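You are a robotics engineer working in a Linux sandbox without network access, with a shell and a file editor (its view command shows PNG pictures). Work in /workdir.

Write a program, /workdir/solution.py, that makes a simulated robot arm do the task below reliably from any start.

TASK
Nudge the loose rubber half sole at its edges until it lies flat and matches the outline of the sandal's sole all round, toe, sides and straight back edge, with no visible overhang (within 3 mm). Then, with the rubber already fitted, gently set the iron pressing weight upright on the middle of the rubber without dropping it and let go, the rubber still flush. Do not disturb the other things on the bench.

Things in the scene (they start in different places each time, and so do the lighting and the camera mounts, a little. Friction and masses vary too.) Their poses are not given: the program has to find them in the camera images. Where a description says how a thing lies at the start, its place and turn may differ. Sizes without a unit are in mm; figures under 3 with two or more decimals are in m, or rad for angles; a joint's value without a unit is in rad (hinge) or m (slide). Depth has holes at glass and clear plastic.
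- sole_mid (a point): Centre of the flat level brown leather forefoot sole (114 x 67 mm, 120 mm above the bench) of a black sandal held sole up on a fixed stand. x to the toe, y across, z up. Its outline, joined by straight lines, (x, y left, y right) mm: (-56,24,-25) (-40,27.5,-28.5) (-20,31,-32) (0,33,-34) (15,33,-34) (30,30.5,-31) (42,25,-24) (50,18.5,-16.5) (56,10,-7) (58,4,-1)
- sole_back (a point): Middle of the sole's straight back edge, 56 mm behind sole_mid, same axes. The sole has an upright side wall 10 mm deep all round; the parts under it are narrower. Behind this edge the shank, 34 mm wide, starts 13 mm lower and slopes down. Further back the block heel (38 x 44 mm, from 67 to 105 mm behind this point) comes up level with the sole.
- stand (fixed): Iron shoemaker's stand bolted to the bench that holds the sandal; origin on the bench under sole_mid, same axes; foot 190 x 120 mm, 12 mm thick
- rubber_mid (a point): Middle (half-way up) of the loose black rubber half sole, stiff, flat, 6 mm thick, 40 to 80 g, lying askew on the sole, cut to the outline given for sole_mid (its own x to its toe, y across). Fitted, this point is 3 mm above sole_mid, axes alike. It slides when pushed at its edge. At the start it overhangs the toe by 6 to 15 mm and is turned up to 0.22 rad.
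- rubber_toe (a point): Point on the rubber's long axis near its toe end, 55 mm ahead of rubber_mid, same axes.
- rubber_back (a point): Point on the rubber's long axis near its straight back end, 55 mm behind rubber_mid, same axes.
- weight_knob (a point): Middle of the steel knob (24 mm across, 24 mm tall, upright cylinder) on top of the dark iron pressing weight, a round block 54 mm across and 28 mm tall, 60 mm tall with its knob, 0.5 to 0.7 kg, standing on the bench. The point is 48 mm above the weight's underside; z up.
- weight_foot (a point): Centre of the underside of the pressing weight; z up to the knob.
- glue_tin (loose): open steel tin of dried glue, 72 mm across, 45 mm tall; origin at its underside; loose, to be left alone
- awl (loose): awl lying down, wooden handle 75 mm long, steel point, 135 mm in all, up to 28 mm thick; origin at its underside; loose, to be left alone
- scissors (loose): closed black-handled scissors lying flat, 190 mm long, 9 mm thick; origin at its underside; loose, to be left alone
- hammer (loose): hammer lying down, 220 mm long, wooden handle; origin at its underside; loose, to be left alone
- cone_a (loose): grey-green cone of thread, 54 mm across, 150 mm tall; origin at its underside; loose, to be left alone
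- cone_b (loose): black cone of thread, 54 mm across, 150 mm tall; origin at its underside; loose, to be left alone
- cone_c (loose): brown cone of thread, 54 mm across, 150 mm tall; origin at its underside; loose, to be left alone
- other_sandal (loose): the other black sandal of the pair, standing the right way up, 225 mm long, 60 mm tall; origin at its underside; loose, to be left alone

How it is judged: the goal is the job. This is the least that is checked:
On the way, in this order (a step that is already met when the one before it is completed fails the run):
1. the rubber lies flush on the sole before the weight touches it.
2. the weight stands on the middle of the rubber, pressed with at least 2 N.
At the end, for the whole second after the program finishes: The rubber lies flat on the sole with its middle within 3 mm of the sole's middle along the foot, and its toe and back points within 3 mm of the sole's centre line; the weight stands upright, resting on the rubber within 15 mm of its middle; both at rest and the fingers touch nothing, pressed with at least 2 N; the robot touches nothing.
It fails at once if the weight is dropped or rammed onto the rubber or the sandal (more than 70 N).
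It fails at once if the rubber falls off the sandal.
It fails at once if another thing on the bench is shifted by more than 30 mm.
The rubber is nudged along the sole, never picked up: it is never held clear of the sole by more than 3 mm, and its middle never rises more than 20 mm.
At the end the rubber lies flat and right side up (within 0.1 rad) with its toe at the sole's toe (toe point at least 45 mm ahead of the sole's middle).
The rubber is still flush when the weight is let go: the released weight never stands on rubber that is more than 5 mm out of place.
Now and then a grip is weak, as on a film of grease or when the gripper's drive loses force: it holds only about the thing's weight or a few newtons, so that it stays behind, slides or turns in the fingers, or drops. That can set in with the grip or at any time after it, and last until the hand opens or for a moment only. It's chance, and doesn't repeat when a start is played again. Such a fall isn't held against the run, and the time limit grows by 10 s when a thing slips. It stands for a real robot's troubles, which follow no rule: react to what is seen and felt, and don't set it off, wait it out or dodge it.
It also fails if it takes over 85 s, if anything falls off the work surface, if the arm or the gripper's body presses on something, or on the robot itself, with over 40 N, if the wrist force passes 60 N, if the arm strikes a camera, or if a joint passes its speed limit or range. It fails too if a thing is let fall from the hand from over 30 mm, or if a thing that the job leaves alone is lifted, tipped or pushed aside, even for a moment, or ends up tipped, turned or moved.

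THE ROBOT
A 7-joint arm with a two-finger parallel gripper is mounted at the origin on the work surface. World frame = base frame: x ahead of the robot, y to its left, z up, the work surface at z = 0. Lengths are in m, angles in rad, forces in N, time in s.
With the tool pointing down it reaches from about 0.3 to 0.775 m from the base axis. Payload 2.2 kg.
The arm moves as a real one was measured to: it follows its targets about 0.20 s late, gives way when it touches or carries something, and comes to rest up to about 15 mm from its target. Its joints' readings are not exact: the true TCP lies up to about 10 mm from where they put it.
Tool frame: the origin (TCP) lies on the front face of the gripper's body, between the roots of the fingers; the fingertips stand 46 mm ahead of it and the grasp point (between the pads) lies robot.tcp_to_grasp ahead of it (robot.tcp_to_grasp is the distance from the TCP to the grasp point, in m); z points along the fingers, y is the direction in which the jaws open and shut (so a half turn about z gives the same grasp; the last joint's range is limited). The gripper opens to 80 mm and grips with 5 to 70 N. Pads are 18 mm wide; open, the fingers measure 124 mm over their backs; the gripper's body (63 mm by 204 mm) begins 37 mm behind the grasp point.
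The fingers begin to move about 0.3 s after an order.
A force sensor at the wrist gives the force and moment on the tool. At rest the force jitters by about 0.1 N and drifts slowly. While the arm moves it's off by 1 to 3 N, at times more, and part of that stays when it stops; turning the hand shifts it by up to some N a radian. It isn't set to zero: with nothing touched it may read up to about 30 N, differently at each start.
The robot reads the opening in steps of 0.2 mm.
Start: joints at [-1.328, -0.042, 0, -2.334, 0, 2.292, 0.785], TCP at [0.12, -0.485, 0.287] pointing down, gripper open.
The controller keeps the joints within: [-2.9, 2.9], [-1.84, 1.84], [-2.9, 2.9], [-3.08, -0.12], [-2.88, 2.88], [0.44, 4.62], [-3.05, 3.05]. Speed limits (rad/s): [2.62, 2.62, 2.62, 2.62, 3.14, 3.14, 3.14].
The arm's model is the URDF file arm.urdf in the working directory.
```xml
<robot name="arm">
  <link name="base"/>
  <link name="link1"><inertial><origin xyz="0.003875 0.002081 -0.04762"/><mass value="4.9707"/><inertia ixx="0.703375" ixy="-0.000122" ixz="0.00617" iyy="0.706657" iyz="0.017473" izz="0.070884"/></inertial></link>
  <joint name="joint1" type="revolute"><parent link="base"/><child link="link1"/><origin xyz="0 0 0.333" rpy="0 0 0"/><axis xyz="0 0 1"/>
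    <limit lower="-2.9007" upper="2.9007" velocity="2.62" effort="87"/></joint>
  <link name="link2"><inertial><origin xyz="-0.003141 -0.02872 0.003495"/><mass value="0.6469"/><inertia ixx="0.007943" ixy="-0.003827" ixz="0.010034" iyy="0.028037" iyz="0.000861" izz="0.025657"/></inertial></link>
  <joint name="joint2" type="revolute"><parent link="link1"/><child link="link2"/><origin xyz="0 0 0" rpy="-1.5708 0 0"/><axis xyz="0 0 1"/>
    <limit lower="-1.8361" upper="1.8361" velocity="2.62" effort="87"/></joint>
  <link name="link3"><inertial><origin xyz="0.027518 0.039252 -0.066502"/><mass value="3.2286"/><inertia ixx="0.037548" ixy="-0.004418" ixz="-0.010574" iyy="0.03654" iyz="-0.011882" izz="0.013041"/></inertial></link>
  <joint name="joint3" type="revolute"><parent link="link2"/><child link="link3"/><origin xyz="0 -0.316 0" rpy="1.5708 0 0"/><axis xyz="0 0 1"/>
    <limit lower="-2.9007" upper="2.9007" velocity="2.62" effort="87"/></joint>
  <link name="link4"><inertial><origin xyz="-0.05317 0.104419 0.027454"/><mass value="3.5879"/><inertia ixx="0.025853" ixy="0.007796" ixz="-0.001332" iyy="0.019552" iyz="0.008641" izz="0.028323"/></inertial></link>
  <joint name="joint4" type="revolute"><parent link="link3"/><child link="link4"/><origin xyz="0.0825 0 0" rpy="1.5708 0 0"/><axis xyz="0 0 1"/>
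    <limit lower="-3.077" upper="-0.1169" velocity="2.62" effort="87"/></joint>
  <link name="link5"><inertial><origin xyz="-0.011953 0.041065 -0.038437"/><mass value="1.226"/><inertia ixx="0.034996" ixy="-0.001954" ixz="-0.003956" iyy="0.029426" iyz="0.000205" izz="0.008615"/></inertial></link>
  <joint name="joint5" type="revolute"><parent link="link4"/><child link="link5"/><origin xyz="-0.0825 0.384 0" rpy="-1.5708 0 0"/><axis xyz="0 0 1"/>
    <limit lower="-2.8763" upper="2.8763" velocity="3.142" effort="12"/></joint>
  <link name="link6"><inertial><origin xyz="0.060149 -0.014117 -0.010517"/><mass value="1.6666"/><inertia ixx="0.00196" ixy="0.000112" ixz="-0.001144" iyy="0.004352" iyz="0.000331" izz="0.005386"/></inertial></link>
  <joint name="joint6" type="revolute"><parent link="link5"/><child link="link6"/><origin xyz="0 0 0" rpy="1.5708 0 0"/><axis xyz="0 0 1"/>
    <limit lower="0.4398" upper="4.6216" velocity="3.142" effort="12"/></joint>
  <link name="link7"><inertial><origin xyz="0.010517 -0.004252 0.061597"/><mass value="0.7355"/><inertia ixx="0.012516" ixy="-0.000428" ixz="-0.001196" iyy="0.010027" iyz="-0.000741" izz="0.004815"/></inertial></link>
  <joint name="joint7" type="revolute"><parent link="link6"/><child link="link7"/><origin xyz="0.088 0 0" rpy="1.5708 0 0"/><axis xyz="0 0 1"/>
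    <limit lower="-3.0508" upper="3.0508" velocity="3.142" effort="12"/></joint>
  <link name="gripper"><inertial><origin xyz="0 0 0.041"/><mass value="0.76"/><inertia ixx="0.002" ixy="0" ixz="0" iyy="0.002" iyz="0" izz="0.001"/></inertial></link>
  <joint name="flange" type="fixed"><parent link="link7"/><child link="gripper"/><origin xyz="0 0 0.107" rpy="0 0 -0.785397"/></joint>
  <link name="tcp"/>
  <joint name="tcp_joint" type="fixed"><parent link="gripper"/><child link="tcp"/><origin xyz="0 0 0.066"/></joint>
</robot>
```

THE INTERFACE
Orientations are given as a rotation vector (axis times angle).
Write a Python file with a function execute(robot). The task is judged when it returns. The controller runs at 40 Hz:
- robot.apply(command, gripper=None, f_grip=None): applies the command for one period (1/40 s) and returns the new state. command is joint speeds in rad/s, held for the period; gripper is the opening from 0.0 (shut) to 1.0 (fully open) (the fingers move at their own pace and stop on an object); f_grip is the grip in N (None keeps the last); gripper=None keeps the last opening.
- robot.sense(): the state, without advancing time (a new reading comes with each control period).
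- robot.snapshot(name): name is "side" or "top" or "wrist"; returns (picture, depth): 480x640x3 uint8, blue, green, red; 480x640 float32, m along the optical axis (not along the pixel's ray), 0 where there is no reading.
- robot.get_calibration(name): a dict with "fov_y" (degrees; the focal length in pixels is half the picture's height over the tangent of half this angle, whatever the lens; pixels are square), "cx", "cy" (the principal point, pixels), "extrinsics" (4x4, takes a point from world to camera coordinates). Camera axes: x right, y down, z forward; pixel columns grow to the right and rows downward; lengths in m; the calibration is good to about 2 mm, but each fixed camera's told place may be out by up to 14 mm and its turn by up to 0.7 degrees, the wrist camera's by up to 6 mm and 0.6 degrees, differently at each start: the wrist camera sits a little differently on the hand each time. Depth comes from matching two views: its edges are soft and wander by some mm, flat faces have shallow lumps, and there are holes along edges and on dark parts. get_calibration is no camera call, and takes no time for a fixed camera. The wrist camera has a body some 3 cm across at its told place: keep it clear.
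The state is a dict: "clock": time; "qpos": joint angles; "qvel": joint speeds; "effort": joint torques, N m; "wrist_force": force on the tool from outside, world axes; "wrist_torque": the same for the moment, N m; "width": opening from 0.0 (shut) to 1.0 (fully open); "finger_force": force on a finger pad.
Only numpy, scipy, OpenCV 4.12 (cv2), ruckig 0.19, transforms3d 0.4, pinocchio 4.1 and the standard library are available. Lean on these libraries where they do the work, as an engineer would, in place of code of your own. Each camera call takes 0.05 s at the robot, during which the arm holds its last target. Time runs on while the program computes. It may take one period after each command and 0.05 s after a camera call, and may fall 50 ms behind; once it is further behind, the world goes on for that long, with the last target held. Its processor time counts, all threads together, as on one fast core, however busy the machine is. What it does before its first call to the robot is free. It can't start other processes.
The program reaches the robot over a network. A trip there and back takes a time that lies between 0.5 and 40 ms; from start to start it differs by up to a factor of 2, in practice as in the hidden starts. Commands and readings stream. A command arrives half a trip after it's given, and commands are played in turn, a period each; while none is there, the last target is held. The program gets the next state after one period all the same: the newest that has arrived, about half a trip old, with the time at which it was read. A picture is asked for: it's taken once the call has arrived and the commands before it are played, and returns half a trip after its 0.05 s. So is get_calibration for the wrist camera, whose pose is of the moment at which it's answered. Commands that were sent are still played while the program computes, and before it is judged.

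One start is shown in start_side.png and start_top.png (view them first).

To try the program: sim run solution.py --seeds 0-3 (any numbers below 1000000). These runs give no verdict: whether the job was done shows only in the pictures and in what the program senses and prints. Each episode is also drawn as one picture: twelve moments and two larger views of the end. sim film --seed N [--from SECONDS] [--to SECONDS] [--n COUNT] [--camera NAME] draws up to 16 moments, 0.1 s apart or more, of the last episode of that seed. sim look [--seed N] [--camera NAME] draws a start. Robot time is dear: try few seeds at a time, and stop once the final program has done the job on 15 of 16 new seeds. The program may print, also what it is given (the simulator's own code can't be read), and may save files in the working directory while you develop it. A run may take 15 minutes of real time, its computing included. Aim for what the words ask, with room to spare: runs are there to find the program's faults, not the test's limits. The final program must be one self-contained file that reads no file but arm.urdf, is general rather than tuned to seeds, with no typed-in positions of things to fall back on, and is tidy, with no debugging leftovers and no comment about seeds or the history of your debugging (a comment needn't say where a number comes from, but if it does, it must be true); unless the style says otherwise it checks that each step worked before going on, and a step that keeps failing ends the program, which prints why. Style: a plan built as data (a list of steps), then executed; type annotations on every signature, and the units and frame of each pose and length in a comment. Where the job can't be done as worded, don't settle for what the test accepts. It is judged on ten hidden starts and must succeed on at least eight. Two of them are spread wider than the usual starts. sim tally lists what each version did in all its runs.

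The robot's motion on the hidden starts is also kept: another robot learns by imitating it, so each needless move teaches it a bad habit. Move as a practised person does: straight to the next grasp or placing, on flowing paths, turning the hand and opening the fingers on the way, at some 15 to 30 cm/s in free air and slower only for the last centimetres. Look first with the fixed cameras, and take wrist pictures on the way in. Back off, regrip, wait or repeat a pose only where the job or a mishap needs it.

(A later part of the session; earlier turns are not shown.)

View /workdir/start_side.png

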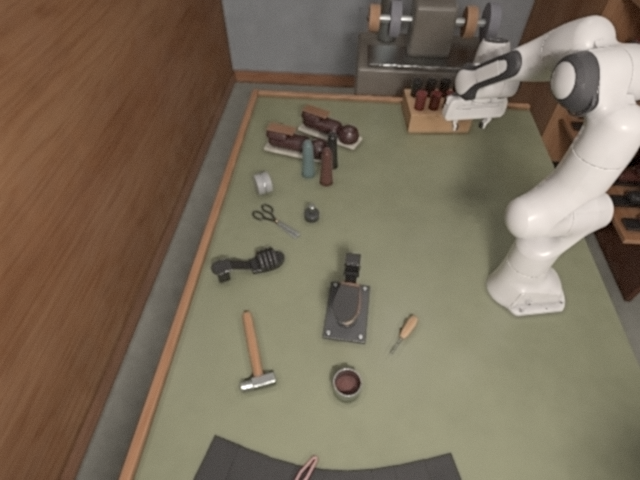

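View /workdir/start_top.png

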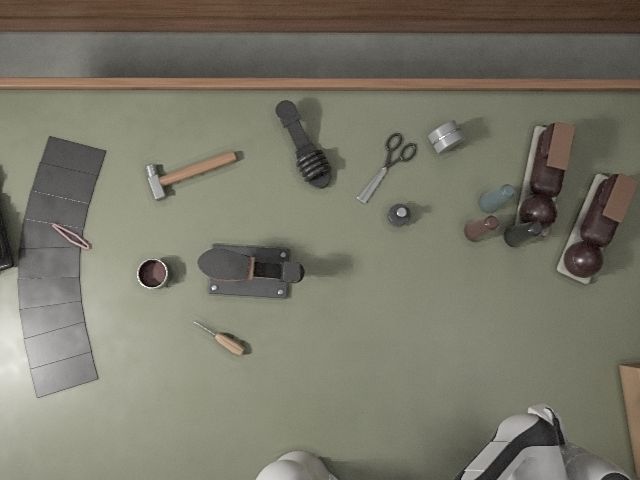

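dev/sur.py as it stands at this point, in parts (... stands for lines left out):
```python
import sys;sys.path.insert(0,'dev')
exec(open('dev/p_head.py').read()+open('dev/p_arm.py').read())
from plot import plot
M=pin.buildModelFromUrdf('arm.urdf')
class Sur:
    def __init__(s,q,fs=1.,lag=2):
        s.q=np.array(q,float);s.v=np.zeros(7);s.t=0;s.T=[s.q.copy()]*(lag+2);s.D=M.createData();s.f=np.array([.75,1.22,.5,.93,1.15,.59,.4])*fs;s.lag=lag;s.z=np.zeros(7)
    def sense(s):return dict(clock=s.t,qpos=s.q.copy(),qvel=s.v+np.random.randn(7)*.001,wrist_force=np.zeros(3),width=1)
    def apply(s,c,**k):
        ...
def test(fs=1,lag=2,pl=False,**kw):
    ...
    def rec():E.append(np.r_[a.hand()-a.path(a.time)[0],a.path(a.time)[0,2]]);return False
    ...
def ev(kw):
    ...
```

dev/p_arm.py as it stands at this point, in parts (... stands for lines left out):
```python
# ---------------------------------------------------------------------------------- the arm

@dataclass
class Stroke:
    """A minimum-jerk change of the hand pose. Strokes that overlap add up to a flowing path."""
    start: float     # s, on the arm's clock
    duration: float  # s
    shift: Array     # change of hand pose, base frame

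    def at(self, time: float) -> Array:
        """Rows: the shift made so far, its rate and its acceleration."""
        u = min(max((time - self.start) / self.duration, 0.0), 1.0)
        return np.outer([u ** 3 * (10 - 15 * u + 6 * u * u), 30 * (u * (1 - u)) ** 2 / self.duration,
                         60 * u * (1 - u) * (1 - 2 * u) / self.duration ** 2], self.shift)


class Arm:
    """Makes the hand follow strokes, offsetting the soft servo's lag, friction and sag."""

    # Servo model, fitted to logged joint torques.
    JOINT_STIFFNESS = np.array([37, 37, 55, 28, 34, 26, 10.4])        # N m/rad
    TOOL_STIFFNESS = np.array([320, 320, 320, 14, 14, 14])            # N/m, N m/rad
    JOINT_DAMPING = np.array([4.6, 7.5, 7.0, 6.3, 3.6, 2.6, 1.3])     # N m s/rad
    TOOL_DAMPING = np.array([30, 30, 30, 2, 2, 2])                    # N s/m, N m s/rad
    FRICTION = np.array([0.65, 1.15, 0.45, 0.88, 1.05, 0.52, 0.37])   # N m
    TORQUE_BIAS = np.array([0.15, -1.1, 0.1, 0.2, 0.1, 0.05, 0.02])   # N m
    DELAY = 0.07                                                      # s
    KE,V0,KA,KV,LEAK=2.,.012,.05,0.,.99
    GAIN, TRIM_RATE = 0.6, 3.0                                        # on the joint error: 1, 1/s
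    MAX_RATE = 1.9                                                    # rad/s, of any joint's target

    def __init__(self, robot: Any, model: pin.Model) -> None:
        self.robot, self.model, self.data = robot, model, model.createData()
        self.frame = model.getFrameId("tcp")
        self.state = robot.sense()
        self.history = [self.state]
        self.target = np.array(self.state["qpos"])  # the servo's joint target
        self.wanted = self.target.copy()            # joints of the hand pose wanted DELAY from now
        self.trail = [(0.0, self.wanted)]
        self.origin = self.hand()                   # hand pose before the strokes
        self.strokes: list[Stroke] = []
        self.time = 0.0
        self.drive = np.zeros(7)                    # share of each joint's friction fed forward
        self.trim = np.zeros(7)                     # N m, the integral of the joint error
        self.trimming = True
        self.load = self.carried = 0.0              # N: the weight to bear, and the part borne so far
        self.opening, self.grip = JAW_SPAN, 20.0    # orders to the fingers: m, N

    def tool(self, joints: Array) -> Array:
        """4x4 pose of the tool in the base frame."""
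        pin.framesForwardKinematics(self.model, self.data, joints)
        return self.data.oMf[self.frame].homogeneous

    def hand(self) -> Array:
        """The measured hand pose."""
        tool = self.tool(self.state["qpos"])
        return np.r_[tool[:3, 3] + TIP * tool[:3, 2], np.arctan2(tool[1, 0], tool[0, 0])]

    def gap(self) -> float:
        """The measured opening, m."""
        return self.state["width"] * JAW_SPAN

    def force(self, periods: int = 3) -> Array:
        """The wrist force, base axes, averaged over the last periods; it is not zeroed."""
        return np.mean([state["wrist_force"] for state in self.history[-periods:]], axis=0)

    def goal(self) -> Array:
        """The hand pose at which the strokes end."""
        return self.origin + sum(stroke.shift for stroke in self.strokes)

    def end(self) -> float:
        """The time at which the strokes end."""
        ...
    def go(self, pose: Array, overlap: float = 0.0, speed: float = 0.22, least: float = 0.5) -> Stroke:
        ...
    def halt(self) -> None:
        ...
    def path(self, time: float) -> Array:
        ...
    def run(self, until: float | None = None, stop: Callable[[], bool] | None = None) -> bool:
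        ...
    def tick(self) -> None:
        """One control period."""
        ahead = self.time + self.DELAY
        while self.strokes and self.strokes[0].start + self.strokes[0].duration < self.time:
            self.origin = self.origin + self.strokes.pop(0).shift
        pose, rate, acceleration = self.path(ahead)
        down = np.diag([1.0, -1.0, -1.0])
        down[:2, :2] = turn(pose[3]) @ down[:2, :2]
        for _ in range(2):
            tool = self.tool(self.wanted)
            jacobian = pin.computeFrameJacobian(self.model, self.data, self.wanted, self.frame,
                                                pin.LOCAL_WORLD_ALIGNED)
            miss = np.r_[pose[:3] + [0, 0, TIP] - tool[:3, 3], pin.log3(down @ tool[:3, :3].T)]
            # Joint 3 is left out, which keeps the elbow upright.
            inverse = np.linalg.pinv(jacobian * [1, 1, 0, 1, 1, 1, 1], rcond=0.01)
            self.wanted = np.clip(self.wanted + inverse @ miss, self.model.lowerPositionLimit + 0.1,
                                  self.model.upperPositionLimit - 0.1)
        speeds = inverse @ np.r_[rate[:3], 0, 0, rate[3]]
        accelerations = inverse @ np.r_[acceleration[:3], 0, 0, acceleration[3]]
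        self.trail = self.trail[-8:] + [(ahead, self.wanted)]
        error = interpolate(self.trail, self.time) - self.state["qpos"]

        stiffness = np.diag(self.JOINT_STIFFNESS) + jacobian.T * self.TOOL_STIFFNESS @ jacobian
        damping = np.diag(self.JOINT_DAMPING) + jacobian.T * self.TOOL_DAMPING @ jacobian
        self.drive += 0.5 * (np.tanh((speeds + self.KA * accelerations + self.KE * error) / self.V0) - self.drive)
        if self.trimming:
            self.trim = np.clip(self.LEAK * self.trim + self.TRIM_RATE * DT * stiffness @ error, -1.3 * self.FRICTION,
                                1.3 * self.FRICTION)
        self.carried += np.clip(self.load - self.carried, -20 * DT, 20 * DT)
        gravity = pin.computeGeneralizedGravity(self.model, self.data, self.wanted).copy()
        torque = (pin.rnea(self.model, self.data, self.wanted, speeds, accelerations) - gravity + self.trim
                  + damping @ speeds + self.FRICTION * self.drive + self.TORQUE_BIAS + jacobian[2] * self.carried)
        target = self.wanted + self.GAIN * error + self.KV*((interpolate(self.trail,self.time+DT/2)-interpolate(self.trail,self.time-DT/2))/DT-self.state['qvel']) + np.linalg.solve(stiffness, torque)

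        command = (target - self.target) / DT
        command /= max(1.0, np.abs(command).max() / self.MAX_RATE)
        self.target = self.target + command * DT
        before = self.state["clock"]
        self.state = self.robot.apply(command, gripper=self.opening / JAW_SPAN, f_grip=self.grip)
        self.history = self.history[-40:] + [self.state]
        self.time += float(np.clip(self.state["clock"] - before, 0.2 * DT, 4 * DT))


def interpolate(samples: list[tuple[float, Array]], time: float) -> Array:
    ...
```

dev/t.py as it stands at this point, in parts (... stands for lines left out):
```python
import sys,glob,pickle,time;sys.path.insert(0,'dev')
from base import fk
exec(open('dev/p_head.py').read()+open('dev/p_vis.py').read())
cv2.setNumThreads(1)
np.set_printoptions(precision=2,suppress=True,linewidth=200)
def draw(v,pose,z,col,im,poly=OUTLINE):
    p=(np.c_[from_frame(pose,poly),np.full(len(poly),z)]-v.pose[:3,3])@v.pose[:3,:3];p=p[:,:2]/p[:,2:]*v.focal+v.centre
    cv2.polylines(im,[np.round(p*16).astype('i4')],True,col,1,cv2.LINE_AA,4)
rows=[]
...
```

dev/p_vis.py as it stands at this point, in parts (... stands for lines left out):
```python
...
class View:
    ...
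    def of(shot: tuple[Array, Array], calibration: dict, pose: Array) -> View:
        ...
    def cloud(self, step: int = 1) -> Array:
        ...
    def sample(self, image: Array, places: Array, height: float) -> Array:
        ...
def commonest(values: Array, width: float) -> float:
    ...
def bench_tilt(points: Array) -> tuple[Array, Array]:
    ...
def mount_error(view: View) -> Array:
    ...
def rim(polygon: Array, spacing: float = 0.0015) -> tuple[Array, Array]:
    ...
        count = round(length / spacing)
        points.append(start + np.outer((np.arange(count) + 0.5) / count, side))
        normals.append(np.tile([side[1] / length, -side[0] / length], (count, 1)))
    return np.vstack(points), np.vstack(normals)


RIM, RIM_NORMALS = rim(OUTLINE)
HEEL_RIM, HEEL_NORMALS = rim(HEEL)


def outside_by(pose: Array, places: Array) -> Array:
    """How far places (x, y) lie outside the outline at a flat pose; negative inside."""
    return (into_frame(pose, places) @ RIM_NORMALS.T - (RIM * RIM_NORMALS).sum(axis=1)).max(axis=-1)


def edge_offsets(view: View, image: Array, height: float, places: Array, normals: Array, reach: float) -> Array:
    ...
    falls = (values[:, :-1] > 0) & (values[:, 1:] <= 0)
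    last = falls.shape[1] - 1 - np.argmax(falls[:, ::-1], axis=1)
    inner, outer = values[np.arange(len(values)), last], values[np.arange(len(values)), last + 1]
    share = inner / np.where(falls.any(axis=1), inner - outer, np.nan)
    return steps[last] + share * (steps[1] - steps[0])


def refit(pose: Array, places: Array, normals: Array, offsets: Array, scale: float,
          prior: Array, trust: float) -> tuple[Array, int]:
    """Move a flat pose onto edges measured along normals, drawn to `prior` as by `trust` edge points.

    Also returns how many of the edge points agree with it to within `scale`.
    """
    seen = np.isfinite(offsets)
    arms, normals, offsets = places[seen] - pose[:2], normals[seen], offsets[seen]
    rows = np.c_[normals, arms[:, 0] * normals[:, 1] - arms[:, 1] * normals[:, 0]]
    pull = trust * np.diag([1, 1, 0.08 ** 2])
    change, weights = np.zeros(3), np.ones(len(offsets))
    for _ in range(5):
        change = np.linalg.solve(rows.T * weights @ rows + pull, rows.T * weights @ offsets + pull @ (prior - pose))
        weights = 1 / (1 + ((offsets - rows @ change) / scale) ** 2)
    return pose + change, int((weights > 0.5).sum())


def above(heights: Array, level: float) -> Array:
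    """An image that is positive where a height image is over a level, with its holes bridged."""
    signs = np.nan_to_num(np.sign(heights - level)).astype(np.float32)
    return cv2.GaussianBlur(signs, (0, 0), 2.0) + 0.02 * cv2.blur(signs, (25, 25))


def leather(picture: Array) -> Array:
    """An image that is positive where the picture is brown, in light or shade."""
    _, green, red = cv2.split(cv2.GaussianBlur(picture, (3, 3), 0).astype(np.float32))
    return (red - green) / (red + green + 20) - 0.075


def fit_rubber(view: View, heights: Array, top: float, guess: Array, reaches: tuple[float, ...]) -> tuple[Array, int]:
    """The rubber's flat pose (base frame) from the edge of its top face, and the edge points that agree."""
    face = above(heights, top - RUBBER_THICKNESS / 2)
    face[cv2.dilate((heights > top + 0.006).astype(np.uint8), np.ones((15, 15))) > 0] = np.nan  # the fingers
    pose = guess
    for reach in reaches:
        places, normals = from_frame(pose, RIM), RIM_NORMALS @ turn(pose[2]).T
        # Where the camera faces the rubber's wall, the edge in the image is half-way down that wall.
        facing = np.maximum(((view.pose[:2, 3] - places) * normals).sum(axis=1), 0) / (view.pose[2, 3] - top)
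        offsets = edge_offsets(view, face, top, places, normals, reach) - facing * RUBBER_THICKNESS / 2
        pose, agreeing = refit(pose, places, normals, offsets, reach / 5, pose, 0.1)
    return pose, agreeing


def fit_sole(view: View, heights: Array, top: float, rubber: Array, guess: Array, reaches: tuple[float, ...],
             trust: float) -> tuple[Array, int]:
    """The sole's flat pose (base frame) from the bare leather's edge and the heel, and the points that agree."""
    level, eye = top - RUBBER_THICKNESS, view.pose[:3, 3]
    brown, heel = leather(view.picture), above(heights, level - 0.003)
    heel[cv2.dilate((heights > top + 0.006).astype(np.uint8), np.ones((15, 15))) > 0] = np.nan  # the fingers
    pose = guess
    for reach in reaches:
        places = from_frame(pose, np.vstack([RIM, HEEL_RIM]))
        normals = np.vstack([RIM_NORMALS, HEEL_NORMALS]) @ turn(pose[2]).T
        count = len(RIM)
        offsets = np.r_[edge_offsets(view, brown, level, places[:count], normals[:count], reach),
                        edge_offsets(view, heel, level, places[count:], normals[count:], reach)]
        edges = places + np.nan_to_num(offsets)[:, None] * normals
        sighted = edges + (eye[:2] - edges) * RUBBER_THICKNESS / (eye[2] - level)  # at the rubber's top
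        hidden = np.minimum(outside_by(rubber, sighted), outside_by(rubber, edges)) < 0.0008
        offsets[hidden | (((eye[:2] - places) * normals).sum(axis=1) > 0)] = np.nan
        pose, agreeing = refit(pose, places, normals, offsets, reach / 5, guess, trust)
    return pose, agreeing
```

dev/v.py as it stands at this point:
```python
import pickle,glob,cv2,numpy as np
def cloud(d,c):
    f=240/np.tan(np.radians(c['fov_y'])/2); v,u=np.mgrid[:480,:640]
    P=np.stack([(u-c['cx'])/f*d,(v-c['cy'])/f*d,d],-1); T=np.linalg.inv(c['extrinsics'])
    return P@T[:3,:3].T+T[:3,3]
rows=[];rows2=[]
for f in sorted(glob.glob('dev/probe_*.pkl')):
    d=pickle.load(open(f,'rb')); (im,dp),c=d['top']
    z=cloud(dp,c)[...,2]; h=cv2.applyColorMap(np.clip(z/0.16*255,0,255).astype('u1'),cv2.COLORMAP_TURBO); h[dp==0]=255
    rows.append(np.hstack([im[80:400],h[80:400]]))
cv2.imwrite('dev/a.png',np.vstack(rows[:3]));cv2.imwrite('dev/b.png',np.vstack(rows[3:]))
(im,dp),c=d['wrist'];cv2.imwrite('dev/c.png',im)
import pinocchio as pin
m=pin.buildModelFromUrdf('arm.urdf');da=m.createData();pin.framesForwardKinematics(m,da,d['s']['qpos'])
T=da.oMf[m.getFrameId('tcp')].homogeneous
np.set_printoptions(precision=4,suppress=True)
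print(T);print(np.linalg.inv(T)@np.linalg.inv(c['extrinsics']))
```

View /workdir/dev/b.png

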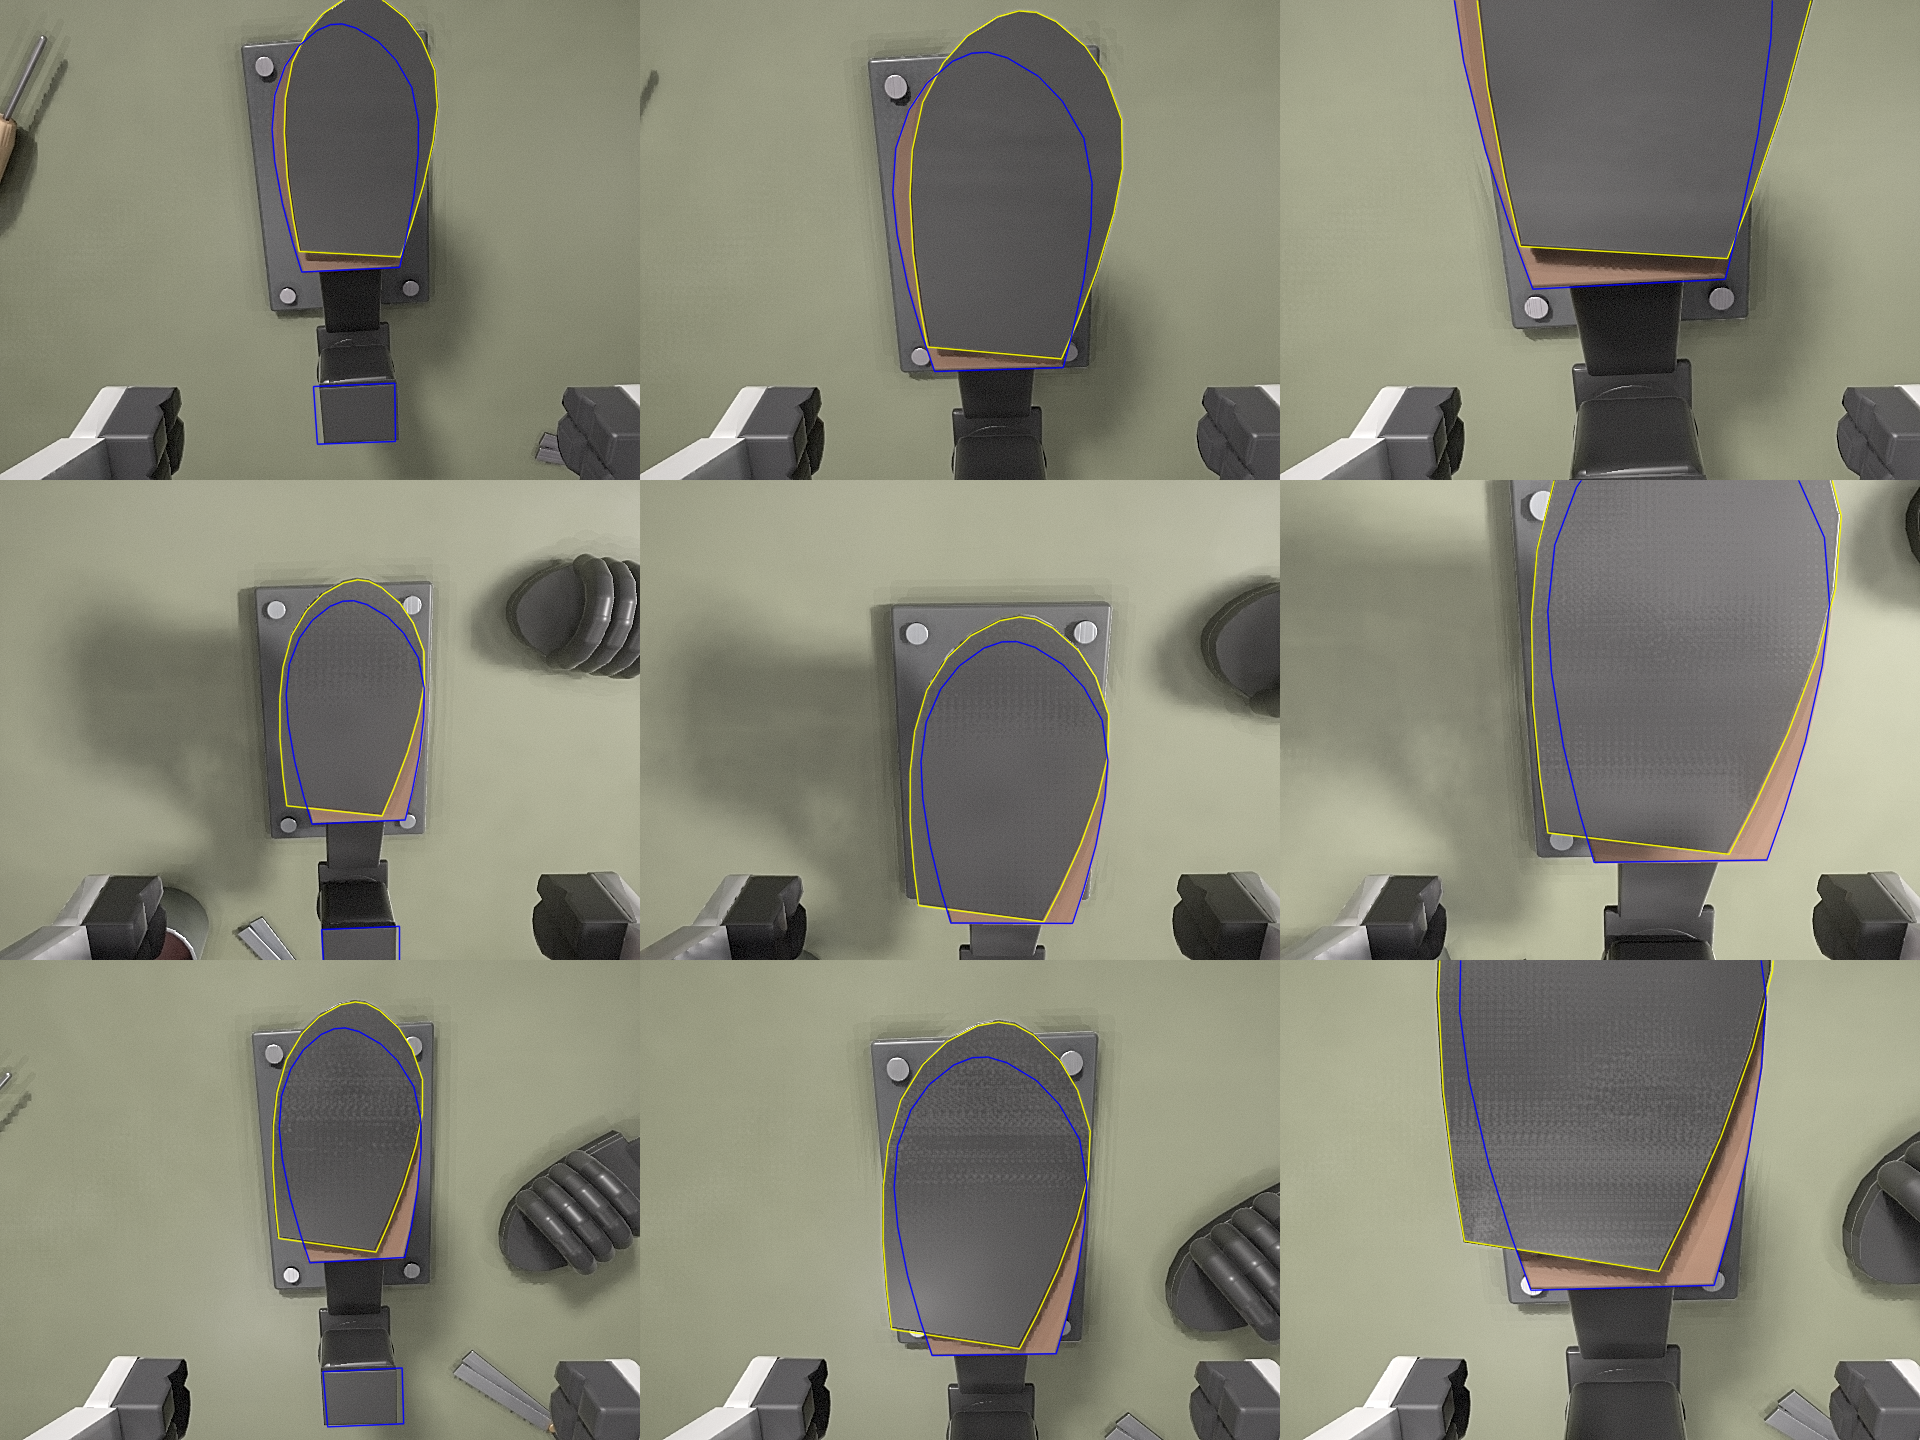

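```bash
cd /workdir; python3 - <<'E'
s=open('dev/p_arm.py').read()
a=s.index("    DELAY = 0.07");b=s.index("    MAX_RATE")
s=s[:a]+'''    DELAY = 0.08                                                      # s, command to reading
    GAIN, RATE_GAIN = 1.0, 0.1                                        # on the joint error; s, on its rate
'''+s[b:]
s=s.replace('''        self.trim = np.zeros(7)                     # N m, the integral of the joint error
        self.trimming = True
''','')
a=s.index("        if self.trimming");b=s.index("        self.carried +=");s=s[:a]+s[b:]
s=s.replace(" + self.trim\n","\n").replace("self.KA *","0.04 *").replace("self.KE *","2.0 *").replace("self.V0","0.01")
a=s.index("        target = self.wanted +");b=s.index("\n        command = (t")
s=s[:a]+"        target = self.wanted + self.GAIN * error + self.RATE_GAIN * lag + np.linalg.solve(stiffness, torque)\n"+s[b:]
s=s.replace('''        self.trail = self.trail[-8:] + [(ahead, self.wanted)]
        error = interpolate(self.trail, self.time) - self.state["qpos"]
''','''        self.trail = self.trail[-8:] + [(ahead, np.r_[self.wanted, speeds])]
        due = interpolate(self.trail, self.time)
        error, lag = due[:7] - self.state["qpos"], due[7:] - self.state["qvel"]
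''').replace("self.trail = [(0.0, self.wanted)]","self.trail = [(0.0, np.r_[self.wanted, np.zeros(7)])]")
open('dev/p_arm.py','w').write(s)

s=open('dev/p_vis.py').read()
s=s.replace('''        pose, agreeing = refit(pose, places, normals, offsets, reach / 5, pose, 0.1)
    return pose, agreeing
''','''        pose, agreeing = refit(pose, places, normals, offsets, reach / 5, pose, 0.1)
    # Depth edges wander, so finish on the picture's own edges, where depth also shows one.
    grey = cv2.GaussianBlur(cv2.cvtColor(view.picture, cv2.COLOR_BGR2GRAY).astype(np.float32), (0, 0), 0.7)
    in_sight = np.isfinite(offsets)
    for reach in (0.002, 0.0012, 0.001):
        places, normals = from_frame(pose, RIM), RIM_NORMALS @ turn(pose[2]).T
        offsets = np.where(in_sight, contrast_offsets(view, grey, top, places, normals, reach), np.nan)
        pose, _ = refit(pose, places, normals, offsets, reach / 5, pose, 1.0)
    return pose, agreeing
''').replace("np.nan, reach / 5","XX")
s=s.replace('''def refit(''','''def contrast_offsets(view: View, grey: Array, height: float, places: Array, normals: Array, reach: float) -> Array:
    """How far along each normal the first marked change of brightness lies, within `reach`; NaN if none does."""
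    steps = np.linspace(-reach, reach, 41)
    values = view.sample(grey, places[:, None] + steps[:, None] * normals[:, None], height)
    slopes = np.nan_to_num(np.abs(values[:, 4:] - values[:, :-4]))
    strongest = slopes.max(axis=1, keepdims=True)
    peaks = (slopes[:, 1:-1] >= slopes[:, :-2]) & (slopes[:, 1:-1] > slopes[:, 2:])
    peaks &= slopes[:, 1:-1] > np.maximum(0.5 * strongest, 3.0)
    return np.where(peaks.any(axis=1), steps[3:-3][np.argmax(peaks, axis=1)], np.nan)


def refit(''')
s+='''@dataclass
class Survey:
    """The bench from the top camera, base frame."""
    sole: Array            # flat pose
    weights: list[Array]   # (x, y) of the likeliest places of the weight, best first
    obstacles: Array       # n x 3, the tops of whatever stands on the bench


def survey(view: View) -> Survey:
    """Find the sandal and the weight by their shapes in a height map of the bench."""
    cell, corner, shape = 0.004, np.array([0.15, -0.65]), (175, 325)
    points = view.cloud().reshape(-1, 3)
    cells = np.floor((np.nan_to_num(points[:, :2]) - corner) / cell).astype(int)
    points = points[((cells >= 0) & (cells < shape)).all(axis=1)]
    level, bench = bench_tilt(points[::9])
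    eye = view.pose[:3, 3]
    points = (points - eye) @ level.T + eye - [0, 0, (level @ (bench - eye) + eye)[2]]
    cells = np.round((points[:, :2] - corner) / cell).astype(int)
    keep = ((cells >= 0) & (cells < shape)).all(axis=1) & (points[:, 2] < 0.2)
    heights = np.full(shape, -1.0, np.float32)
    np.maximum.at(heights, tuple(cells[keep].T), points[keep, 2].astype(np.float32))
    heights = cv2.medianBlur(np.maximum(heights, 0), 3)

    def grid(half: int) -> Array:
        return np.moveaxis(np.mgrid[-half:half + 1, -half:half + 1], 0, -1) * cell

    def place(index: int) -> Array:
        return corner + np.array(np.unravel_index(index, shape)) * cell

    # The sandal: forefoot and heel at the sole's height, with nothing as high around the forefoot.
    raised = (np.abs(heights - SOLE_HEIGHT) < 0.018).astype(np.float32)
    beyond = outside_by(np.zeros(3), grid(42)).astype(np.float32)
    forefoot, around = beyond < -0.004, (beyond > 0.012) & (beyond < 0.03) & (grid(42)[..., 0] > -0.05)
    heel = (np.abs(grid(42) - HEEL.mean(axis=0)) < 0.014).all(axis=-1)
    pattern = (0.7 * forefoot / forefoot.sum() + 0.3 * heel / heel.sum() - around / around.sum()).astype(np.float32)
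    matches = []
    for yaw in np.arange(-np.pi, np.pi, 0.07):
        turned = cv2.warpAffine(pattern, cv2.getRotationMatrix2D((42, 42), np.degrees(yaw), 1), (85, 85))
        score = cv2.filter2D(raised, -1, turned, borderType=cv2.BORDER_CONSTANT)
        matches.append((score.max(), *place(score.argmax()), yaw))
    matches = np.array(matches)
    best = matches[matches[:, 0].argmax()]
    if best[0] < 0.7:
        raise Failure("the top camera shows no sandal on a stand")
    alike = matches[(matches[:, 0] > best[0] - 0.03) & (np.abs(wrap(matches[:, 3] - best[3])) < 0.3)]
    sole = np.r_[alike[:, 1:3].mean(axis=0), best[3] + wrap(alike[:, 3] - best[3]).mean()]

    # The weight: a block with a knob, as the soft depth shows it, with bare bench around.
    radius = np.linalg.norm(grid(12), axis=-1)
    model = np.where(radius < KNOB_RADIUS, WEIGHT_HEIGHT, BLOCK_HEIGHT * (radius < BLOCK_RADIUS))
    model = cv2.GaussianBlur(model.astype(np.float32), (0, 0), 1.5)
    misfit = cv2.matchTemplate(np.pad(heights, 12), model, cv2.TM_SQDIFF, mask=(radius < 0.048).astype(np.float32))
    misfit /= (model ** 2).sum()
    lows = np.flatnonzero((misfit == ndimage.minimum_filter(misfit, 15)) & (misfit < 0.5))
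    lows = sorted(lows, key=lambda index: misfit.flat[index])
    weights = [place(index) for index in lows if 0.28 < np.linalg.norm(place(index)) < 0.79]
    DEBUG('weights',[(place(i).round(3),round(float(misfit.flat[i]),2)) for i in lows],best[0])

    tops = np.flatnonzero(heights > 0.018)
    obstacles = np.c_[corner + np.transpose(np.unravel_index(tops, shape)) * cell, heights.flat[tops]]
    return Survey(sole, weights, obstacles)


'''
open('dev/p_vis.py','w').write(s)
E
python3 dev/t.py 1 | cut -d' ' -f1,4-
cat > dev/t2.py <<'E'
import sys,glob,pickle,time;sys.path.insert(0,'dev')
DEBUG=print
exec(open('dev/p_head.py').read()+open('dev/p_vis.py').read())
cv2.setNumThreads(1)
for f in sorted(glob.glob('dev/probe_*.pkl')):
    sh,c=pickle.load(open(f,'rb'))['top'];t=time.time();s=survey(View.of(sh,c,np.linalg.inv(c['extrinsics'])));print(s.sole,len(s.obstacles),time.time()-t)
E
python3 dev/t2.py; python3 -c "
import sys;sys.path.insert(0,'dev')
from sur import *
print(test(),test(.85,3),test(1.1,1))"
```

```text
[-0.35
1 15.75  0.  ] top 131.50 bench 5.18 [ 575.24   99.44 1077.57] 72 [ 565.48   91.97 1187.73] 80 [  10.58   -6.26 -110.16] 0.043
2 8.58 15.93 -0.  ] top 131.59 bench 4.90 [ 575.93   99.7  1083.53] 124 [ 565.84   91.79 1210.75] 96 [  10.96   -6.65 -127.21] 0.083
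3 7.24 15.72  0.  ] top 131.60 bench 4.77 [ 576.1    99.77 1081.63] 154 [ 566.42   92.8  1207.04] 103 [   9.96   -6.56 -125.41] 0.083
4 8.92 14.71  0.  ] top 131.42 bench 4.80 [ 575.38  100.14 1085.17] 102 [ 565.21   92.1  1209.25] 70 [  11.12   -6.67 -124.08] 0.040
5 6.48 16.22  0.  ] top 131.83 bench 5.15 [ 576.56   99.83 1080.13] 86 [ 566.8   92.6 1213. ] 18 [  10.19   -6.61 -132.87] 0.042
6 6.83 16.24  0.  ] top 131.83 bench 5.19 [ 576.55   99.81 1079.29] 99 [ 566.76   92.5  1212.13] 37 [  10.28   -6.61 -132.84] 0.038
7 7.11 16.07 -0.  ] top 131.86 bench 5.24 [ 576.64   99.83 1079.45] 107 [ 566.89   92.46 1216.48] 35 [  10.3    -6.59 -137.03] 0.037
8 3.76 22.03  0.  ] top 131.28 bench 5.24 [ 575.61   99.41 1080.3 ] 127 [ 565.95   91.26 1207.18] 74 [  11.06   -6.13 -126.88] 0.044
[-3.15
1 17.24 -0.  ] top 132.01 bench 6.26 [ 616.12  -77.53 1643.09] 62 [ 621.72  -86.92 1807.01] 71 [  10.44    3.24 -163.92] 0.035
2 17.45  0.  ] top 132.08 bench 5.73 [ 616.98  -77.19 1644.32] 112 [ 622.79  -85.58 1801.2 ] 77 [   9.49    3.74 -156.89] 0.033
3 17.5  -0.  ] top 132.13 bench 5.30 [ 617.32  -77.48 1641.78] 112 [ 623.31  -85.78 1798.82] 27 [   9.44    3.96 -157.05] 0.044
4 16.01 -0.  ] top 132.37 bench 6.05 [ 616.04  -77.23 1643.75] 104 [ 621.76  -85.84 1801.04] 77 [   9.69    3.61 -157.28] 0.037
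5 18.12 -0.  ] top 132.05 bench 5.40 [ 617.9   -77.12 1636.66] 38 [ 621.76  -85.84 1801.04] 0 [   9.38    1.77 -164.38] 0.034
6 18.06 -0.  ] top 132.07 bench 5.50 [ 618.3   -77.05 1646.77] 61 [ 621.76  -85.84 1801.04] 0 [   9.35    1.37 -154.27] 0.045
7 17.93  0.  ] top 132.02 bench 5.29 [ 618.65  -76.95 1656.92] 59 [ 621.76  -85.84 1801.04] 0 [   9.37    1.   -144.12] 0.036
8 8.38 15.47  0.  ] top 131.71 bench 4.58 [ 617.2   -76.8  1639.27] 89 [ 623.05  -85.63 1810.86] 49 [   9.97    3.58 -171.59] 0.042
[-5.42
1 26.06  0.  ] top 132.17 bench 5.03 [ 625.62   86.88 1030.64] 108 [ 624.93   74.66 1252.53] 59 [  11.83    3.17 -221.88] 0.034
2 26.15 -0.  ] top 132.32 bench 5.18 [ 626.2    87.25 1032.63] 84 [ 625.7    74.97 1241.69] 74 [  11.78    3.5  -209.06] 0.033
3 25.85  0.  ] top 132.34 bench 5.29 [ 626.41   87.4  1033.83] 140 [ 626.08   75.71 1238.49] 82 [  11.16    3.51 -204.66] 0.041
4 25.22  0.  ] top 132.19 bench 5.26 [ 625.76   87.6  1037.53] 92 [ 625.03   74.98 1242.2 ] 85 [  12.18    3.39 -204.66] 0.049
5 9.55 26.64 -0.  ] top 132.56 bench 5.58 [ 626.88   87.29 1037.39] 71 [ 625.03   74.98 1242.2 ] 0 [  12.25    2.22 -204.81] 0.053
6 9.54 26.24 -0.  ] top 132.54 bench 5.66 [ 626.88   87.37 1036.76] 75 [ 626.12   75.05 1237.9 ] 7 [  11.9     3.31 -201.14] 0.041
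7 9.01 26.41  0.  ] top 132.56 bench 5.82 [ 626.9    87.2  1033.47] 77 [ 626.18   75.01 1237.45] 12 [  11.75    3.31 -203.98] 0.042
8 13.59  0.  ] top 132.33 bench 6.06 [ 625.72   86.72 1038.69] 112 [ 626.36   73.71 1215.07] 34 [  11.97    5.13 -176.38] 0.042
weights [(array([0.538, 0.438]), 0.08), (array([0.326, 0.174]), 0.32), (array([0.726, 0.302]), 0.39), (array([0.674, 0.394]), 0.4), (array([0.758, 0.242]), 0.43), (array([ 0.558, -0.334]), 0.44), (array([ 0.522, -0.29 ]), 0.45)] 0.9708898067474365
[0.57       0.094      1.16340735] 3944 0.40769076347351074
weights [(array([0.454, 0.394]), 0.03), (array([0.686, 0.342]), 0.31), (array([0.77 , 0.198]), 0.38), (array([0.37 , 0.182]), 0.38), (array([ 0.51 , -0.262]), 0.4), (array([0.73 , 0.286]), 0.44), (array([ 0.498, -0.206]), 0.46)] 0.9962549209594727
[0.594      0.226      1.37340735] 3899 0.45174646377563477
weights [(array([0.562, 0.274]), 0.09), (array([0.614, 0.358]), 0.34), (array([0.342, 0.194]), 0.37), (array([ 0.498, -0.298]), 0.4), (array([0.71 , 0.214]), 0.42), (array([ 0.518, -0.346]), 0.44), (array([0.674, 0.274]), 0.47)] 0.9962304830551147
[ 0.61       -0.074       1.79340735] 4325 0.40888190269470215
weights [(array([0.49 , 0.366]), 0.09), (array([0.33 , 0.158]), 0.3), (array([ 0.83 , -0.022]), 0.32), (array([0.722, 0.41 ]), 0.34), (array([0.762, 0.25 ]), 0.35), (array([ 0.462, -0.338]), 0.45), (array([ 0.518, -0.642]), 0.47), (array([0.734, 0.358]), 0.49)] 0.9532349109649658
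[0.624      0.078      1.23340735] 3945 0.401975154876709
weights [(array([0.45, 0.41]), 0.07), (array([0.362, 0.15 ]), 0.31), (array([0.666, 0.346]), 0.32), (array([ 0.466, -0.25 ]), 0.33), (array([0.73 , 0.174]), 0.37), (array([0.702, 0.29 ]), 0.45), (array([ 0.366, -0.446]), 0.49), (array([0.286, 0.614]), 0.49)] 0.9852100014686584
[0.574      0.174      1.30340735] 4133 0.3895430564880371
weights [(array([ 0.522, -0.314]), 0.04), (array([0.69 , 0.414]), 0.31), (array([0.322, 0.186]), 0.37), (array([ 0.834, -0.034]), 0.41), (array([0.726, 0.338]), 0.41), (array([0.518, 0.358]), 0.47), (array([ 0.506, -0.642]), 0.49), (array([0.51 , 0.298]), 0.49), (array([0.758, 0.234]), 0.5)] 0.9968603253364563
[0.644      0.136      1.16340735] 4003 0.5887727737426758
(array([0.21, 0.34, 0.22, 0.57]), array([0.92, 1.58, 0.58, 2.13])) (array([0.28, 0.45, 0.66, 1.09]), array([1.06, 1.66, 1.87, 2.24])) (array([0.3 , 0.76, 0.81, 1.03]), array([0.93, 3.33, 2.33, 2.66]))
```

```bash
cd /workdir; python3 - <<'E'
s=open('dev/p_vis.py').read()
a=s.index("def fit_sole(");b=s.index("@dataclass\nclass Survey")
s=s[:a]+'''def fit_sole(view: View, heights: Array, top: float, rubber: Array, guess: Array, reaches: tuple[float, ...],
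             trust: float) -> tuple[Array, int]:
    """The sole's flat pose (base frame) from the bare leather's edge, and the edge points that agree."""
    level, eye = top - RUBBER_THICKNESS, view.pose[:3, 3]
    brown = leather(view.picture)
    brown[cv2.dilate((np.abs(heights - level) < 0.008).astype(np.uint8), np.ones((19, 19))) == 0] = np.nan
    brown[fingers(heights, top)] = np.nan
    pose = guess
    for reach in reaches:
        places, normals = from_frame(pose, RIM), RIM_NORMALS @ turn(pose[2]).T
        offsets = edge_offsets(view, brown, level, places, normals, reach)
        edges = places + np.nan_to_num(offsets)[:, None] * normals
        sighted = edges + (eye[:2] - edges) * RUBBER_THICKNESS / (eye[2] - level)  # at the rubber's top
        hidden = np.minimum(outside_by(rubber, sighted), outside_by(rubber, edges)) < 0.0006
        wall_shows = ((eye[:2] - places) * normals).sum(axis=1) > 0
        offsets[hidden | wall_shows] = np.nan
        pose, agreeing = refit(pose, places, normals, offsets, reach / 5, guess, trust)
    return pose, agreeing


'''+s[b:]
s=s.replace("face[cv2.dilate((heights > top + 0.006).astype(np.uint8), np.ones((15, 15))) > 0] = np.nan  # the fingers","face[fingers(heights, top)] = np.nan")
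s=s.replace("def leather(",'''def fingers(heights: Array, top: float) -> Array:
    """A mask of whatever stands over the rubber's top, with a border."""
    return cv2.dilate((heights > top + 0.006).astype(np.uint8), np.ones((15, 15))) > 0


def leather(''').replace("HEEL_RIM, HEEL_NORMALS = rim(HEEL)\n","").replace("misfit < 0.5","misfit < 0.28")
s=s.replace("pose, _ = refit","pose, agreeing = refit").replace("pose, agreeing = refit(pose, places, normals, offsets, reach / 5, pose, 0.1)","pose, _ = refit(pose, places, normals, offsets, reach / 5, pose, 0.1)")
open('dev/p_vis.py','w').write(s)
E
cat > dev/p_rec.py <<'E'

import pickle as _pk, time as _tm
_L=dict(log=[],shots=[],notes=[],ref=[])
def DEBUG(*a):
    np.set_printoptions(precision=1,suppress=True,linewidth=200);_L['notes'].append(a);print('%.2f'%(_L['log'][-1][1]['clock'] if _L['log'] else 0),*a)
class _Rec:
    def __init__(s,r):s.r=r;s.tcp_to_grasp=r.tcp_to_grasp
    def sense(s):return s.r.sense()
    def get_calibration(s,n):c=s.r.get_calibration(n);_L['cal_'+n]=c;return c
    def apply(s,c,**k):st=s.r.apply(c,**k);_L['log'].append((np.array(c),st,k));return st
    def snapshot(s,n):
        a=s.r.sense();x=s.r.snapshot(n);_L['shots'].append((n,x,a,s.r.sense(),len(_L['log'])));return x
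_tick=Arm.tick
def _t(self):
    _tick(self);_L['ref'].append(np.r_[self.state['clock'],self.hand(),self.path(self.time)[0]])
Arm.tick=_t
_ex=execute
def execute(robot):
    try:_ex(_Rec(robot))
    finally:
        k='%05d'%int(abs(_L['cal_top']['extrinsics'][0,3])*1e6%1e5);print('rec',k);_pk.dump(_L,open('/workdir/dev/r_%s.pkl'%k,'wb'))
E
cat > dev/p_exp.py <<'E'
def execute(robot):
    cv2.setNumThreads(1)
    arm=Arm(robot,pin.buildModelFromUrdf('arm.urdf'))
    c=robot.get_calibration('top');S=survey(View.of(robot.snapshot('top'),c,np.linalg.inv(c['extrinsics'])))
    cw=robot.get_calibration('wrist');mount=np.linalg.inv(arm.tool(arm.state['qpos']))@np.linalg.inv(cw['extrinsics'])
    e=mount_error(View.of(robot.snapshot('wrist'),cw,mount));mount[:3,3]-=e;DEBUG('mount',e*1e3)
    sole=S.sole;rub=sole.copy();top=.126
    def at(x,y,z):return np.r_[from_frame(sole,[x,y]),top-.006+z,sole[2]]
    def look(first=False,upd=True):
        nonlocal sole,rub,top
        arm.run();arm.run(arm.time+.2);sh=robot.snapshot('wrist');T=arm.tool(robot.sense()['qpos']);v=View.of(sh,cw,T@mount)
        R,b=bench_tilt(v.cloud(8).reshape(-1,3));tip=T[:3,3]+TIP*T[:3,2]
        v.pose[:3,:3]=R@v.pose[:3,:3];v.pose[:3,3]=tip+R@(v.pose[:3,3]-tip)
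        P=v.cloud();H=P[...,2];Q=P[::4,::4].reshape(-1,3);Q=Q[(np.linalg.norm(Q[:,:2]-rub[:2],axis=1)<.08)&(abs(Q[:,2]-.126)<.02)];top=commonest(Q[:,2],.002)
        if first:rub=np.r_[Q[abs(Q[:,2]-top)<.003,:2].mean(0),rub[2]];sole=np.r_[from_frame(rub,[-.01,0]),rub[2]]
        rub,n=fit_rubber(v,H,top,rub,(.02,.012,.006,.003))
        sole,m=fit_sole(v,H,top,rub,sole,(.025,.012,.006,.003,.002) if first else (.003,.002),.01 if first else 3)
        r=np.r_[into_frame(sole,rub[:2]),rub[2]-sole[2]];DEBUG('top',round(top*1e3,1),'sole',sole*1e3,n,m,'rel',r*1e3);return r
    def rel():return np.r_[into_frame(sole,arm.hand()[:2]),arm.hand()[2]-top+.006]*1e3
    arm.go(at(-.025,0,.14),speed=.25);r=look(True);arm.go(at(-.025,0,.05));r=look()
    def toe(r,gap):
        arm.opening=gap;y=.0015
        arm.go(at(.075+r[0],y,.02));arm.go(at(.075+r[0],y,-.007),.3);arm.run();f0=arm.force()
        arm.go(at(.05,y,-.007),speed=.012);arm.run(stop=lambda:np.linalg.norm(arm.force(2)-f0)>5);DEBUG('toe',rel(),arm.force()-f0,round(arm.gap()*1e3,1));arm.halt()
        arm.go(at(.072,y,-.003));arm.go(at(.072,y,.04),.3);arm.opening=.08;arm.go(at(-.025,0,.05),.35);return look()
    def pinch(r,s):
        R=from_frame(r,RIM);U=np.vstack([R,RIM]);U=U[abs(U[:,0]-s)<.011][:,1];y=(U.max()+U.min())/2
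        arm.go(at(s,y,.02));arm.go(at(s,y,-.007),.3);arm.run();f0=arm.force();DEBUG('pinch',s,'clear',round((.08-np.ptp(U))*500,1),rel(),round(y*1e3,1))
        arm.opening=.03;arm.grip=10;arm.go(at(s,-.0005,-.007));arm.run(arm.time+1.2);DEBUG(' closed',round(arm.gap()*1e3,1),rel(),arm.force()-f0,arm.state['finger_force'])
        arm.opening=.08;arm.run(arm.time+.5);arm.go(at(s,0,.03));arm.go(at(-.025,0,.05),.35);return look()
    r=toe(r,0);r=pinch(r,-.047);r=pinch(r,.038);r=pinch(r,-.047);r=toe(r,.016)
    # moving pictures
    for a,b in((-.045,.1),(-.005,.05)):
        st=arm.go(at(a,0,b));arm.run(st.start+st.duration/2);robot.snapshot('wrist');arm.run()
    arm.opening=0;arm.go(at(0,0,.016));arm.run();arm.run(arm.time+.7);f0=arm.force();arm.go(at(0,0,-.006),speed=.008)
    arm.run(stop=lambda:arm.force(2)[2]-f0[2]>3);DEBUG('touch z',rel());arm.halt();arm.go(at(0,0,.04));arm.run()
    _L['end']=dict(sole=sole,rub=rub,top=top,mount=mount)
E
cat dev/p_head.py dev/p_arm.py dev/p_vis.py dev/p_exp.py dev/p_rec.py > probe.py; sim run probe.py --seeds 0-2
```

```text
seed 0: ran (32.91 s, 0.47 s of it while the program computed)
  peaks (forces smoothed over 0.04 s; joint_speed as a share of its limit): {'wrist_N': 6.41, 'joint_speed': 0.48}
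  printed:
    0.00 weights [(array([0.5, 0.4]), 0.03)] 0.9962549209594727
    0.00 mount [-4.   1.1 -2.3]
    4.08 top 131.9 sole [ 582.3  225.1 1449.7] 129 58 rel [ 12.8  -2.7 -72.9]
    5.30 top 132.0 sole [ 582.6  226.3 1453. ] 132 65 rel [ 12.7  -2.9 -65.1]
    8.60 toe [68.2  0.9 -6.8] [ 0.9  4.5 -1.3] 0.5
    10.40 top 132.0 sole [ 582.7  226.8 1454.7] 128 56 rel [  0.2  -2.9 -79.1]
    11.32 pinch -0.047 clear 11.2 [-46.7  -0.4  -6.8] -0.7
    12.53  closed 54.1 [-49.6  -0.6  -7.4] [-2.9 -3.7  0.6] 10.250836199847981
    14.12 top 132.0 sole [ 582.7  226.8 1455.5] 114 48 rel [  1.7  -2.8 -68.3]
    15.28 pinch 0.038 clear 6.5 [37.6 -2.9 -6.4] -2.6
    16.48  closed 61.1 [37.5 -1.8 -7. ] [ 2.5 -0.1 -1.8] 9.828040804196698
    18.36 top 132.0 sole [ 582.7  226.8 1455.5] 116 0 rel [  0.3   0.3 -27.6]
    19.28 pinch -0.047 clear 10.9 [-46.9   0.3  -6.8] 0.0
    20.48  closed 55.3 [-46.8  -0.6  -6.5] [-0.9 -0.1  2.6] 9.84275828304056
    22.08 top 132.0 sole [ 582.7  226.8 1455.5] 116 0 rel [  0.6  -0.8 -16.7]
    24.61 toe [66.   0.9 -6.7] [ 1.2  5.1 -0.4] 16.0
    26.41 top 132.0 sole [ 582.7  226.8 1455.2] 115 15 rel [ -0.4  -0.8 -19.4]
    30.93 touch z [-0.3 -0.3  6.1]
    rec 50325
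seed 1: ran (32.91 s, 0.25 s of it while the program computed)
  peaks (forces smoothed over 0.04 s; joint_speed as a share of its limit): {'wrist_N': 7.96, 'joint_speed': 0.32}
  printed:
    0.00 weights [(array([0.6, 0.3]), 0.09)] 0.9962304830551147
    0.00 mount [-3.2 -5.2 -1.5]
    4.03 top 132.2 sole [ 621.6  -87.2 1802.1] 80 73 rel [  10.4    3.5 -159.3]
    5.25 top 132.3 sole [ 622.   -86.3 1803.2] 104 82 rel [   9.6    3.7 -162.7]
    8.38 toe [67.   1.3 -6.5] [-1.6  4.5  1.1] 0.5
    10.18 top 132.4 sole [ 622.   -86.3 1802.7] 100 46 rel [  -0.3    4.1 -178.1]
    11.12 pinch -0.047 clear 6.3 [-46.2   3.9  -6.6] 4.5
    12.32  closed 55.5 [-47.1  -0.8  -6.5] [ 1.7 -0.5 -0.3] 9.895772719000888
    13.93 top 132.4 sole [ 622.   -86.3 1802.7] 93 0 rel [  3.5  -2.1 -48.8]
    15.10 pinch 0.038 clear 7.0 [38.  -2.  -6.7] -2.1
    16.30  closed 61.0 [38.3 -2.9 -6.9] [ 4.1  0.4 -2.2] 9.76390598447324
    18.18 top 132.4 sole [ 622.   -86.3 1802.7] 94 0 rel [  2.7  -0.3 -16.1]
    19.11 pinch -0.047 clear 11.4 [-46.2  -1.1  -6.6] -0.5
    20.31  closed 55.8 [-46.2  -0.9  -6.6] [-2.3  0.8  3. ] 9.76448247251028
    21.91 top 132.4 sole [ 622.   -86.3 1802.7] 93 0 rel [  2.9  -0.7 -10.3]
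    24.58 toe [66.   1.5 -6.6] [-1.6  4.1  0.4] 16.0
    26.38 top 132.4 sole [ 622.   -86.3 1802.7] 114 0 rel [ -0.5  -0.6 -13.7]
    30.93 touch z [-0.  -0.4  5.7]
    rec 19779
seed 2: ran (32.81 s, 0.28 s of it while the program computed)
  peaks (forces smoothed over 0.04 s; joint_speed as a share of its limit): {'wrist_N': 7.01, 'joint_speed': 0.43}
  printed:
    0.00 weights [(array([0.5, 0.4]), 0.09)] 0.9532349109649658
    0.00 mount [-5.5 -0.6 -0.1]
    3.55 top 132.3 sole [ 624.6   74.  1248.9] 78 78 rel [  12.8    3.2 -219.3]
    4.78 top 132.3 sole [ 625.2   75.1 1246.7] 122 75 rel [  12.2    3.1 -211.4]
    8.10 toe [67.3  0.9 -6.8] [ 2.1  4.7 -0.8] 0.5
    9.90 top 132.2 sole [ 625.3   75.1 1244.7] 88 46 rel [   0.7    4.1 -231.3]
    10.85 pinch -0.047 clear 5.3 [-46.5   6.1  -6.8] 5.6
    12.05  closed 55.3 [-46.9  -0.5  -6.5] [ 0.3  0.2 -0. ] 9.841370044663247
    13.65 top 132.2 sole [ 625.8   75.1 1241.7] 120 34 rel [  4.9  -2.3 -77.1]
    14.82 pinch 0.038 clear 6.5 [37.8 -2.8 -6.4] -2.6
    16.02  closed 61.6 [37.6 -1.3 -7.1] [-0.4 -0.1  0.3] 9.795061616869134
    17.90 top 132.2 sole [ 625.8   75.1 1241.7] 115 0 rel [  4.    0.7 -44.2]
    18.83 pinch -0.047 clear 10.7 [-46.5   0.6  -6.8] 0.2
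    20.03  closed 55.7 [-46.4  -0.   -6.3] [ 0.7 -0.  -0.1] 9.808954168576989
    21.63 top 132.3 sole [ 625.8   75.1 1241.7] 116 0 rel [  4.5  -0.3 -22.7]
    24.48 toe [65.3  1.  -6.8] [ 2.5  4.5 -0.4] 16.0
    26.28 top 132.2 sole [ 625.8   75.1 1241.7] 118 0 rel [ -0.6   0.  -31.2]
    30.83 touch z [-0.1 -0.2  5.9]
    rec 63678
seed 0 drawn, picture: /workdir/pics/film_12_0.png
seed 1 drawn, picture: /workdir/pics/film_12_1.png
seed 2 drawn, picture: /workdir/pics/film_12_2.png
3 run
```

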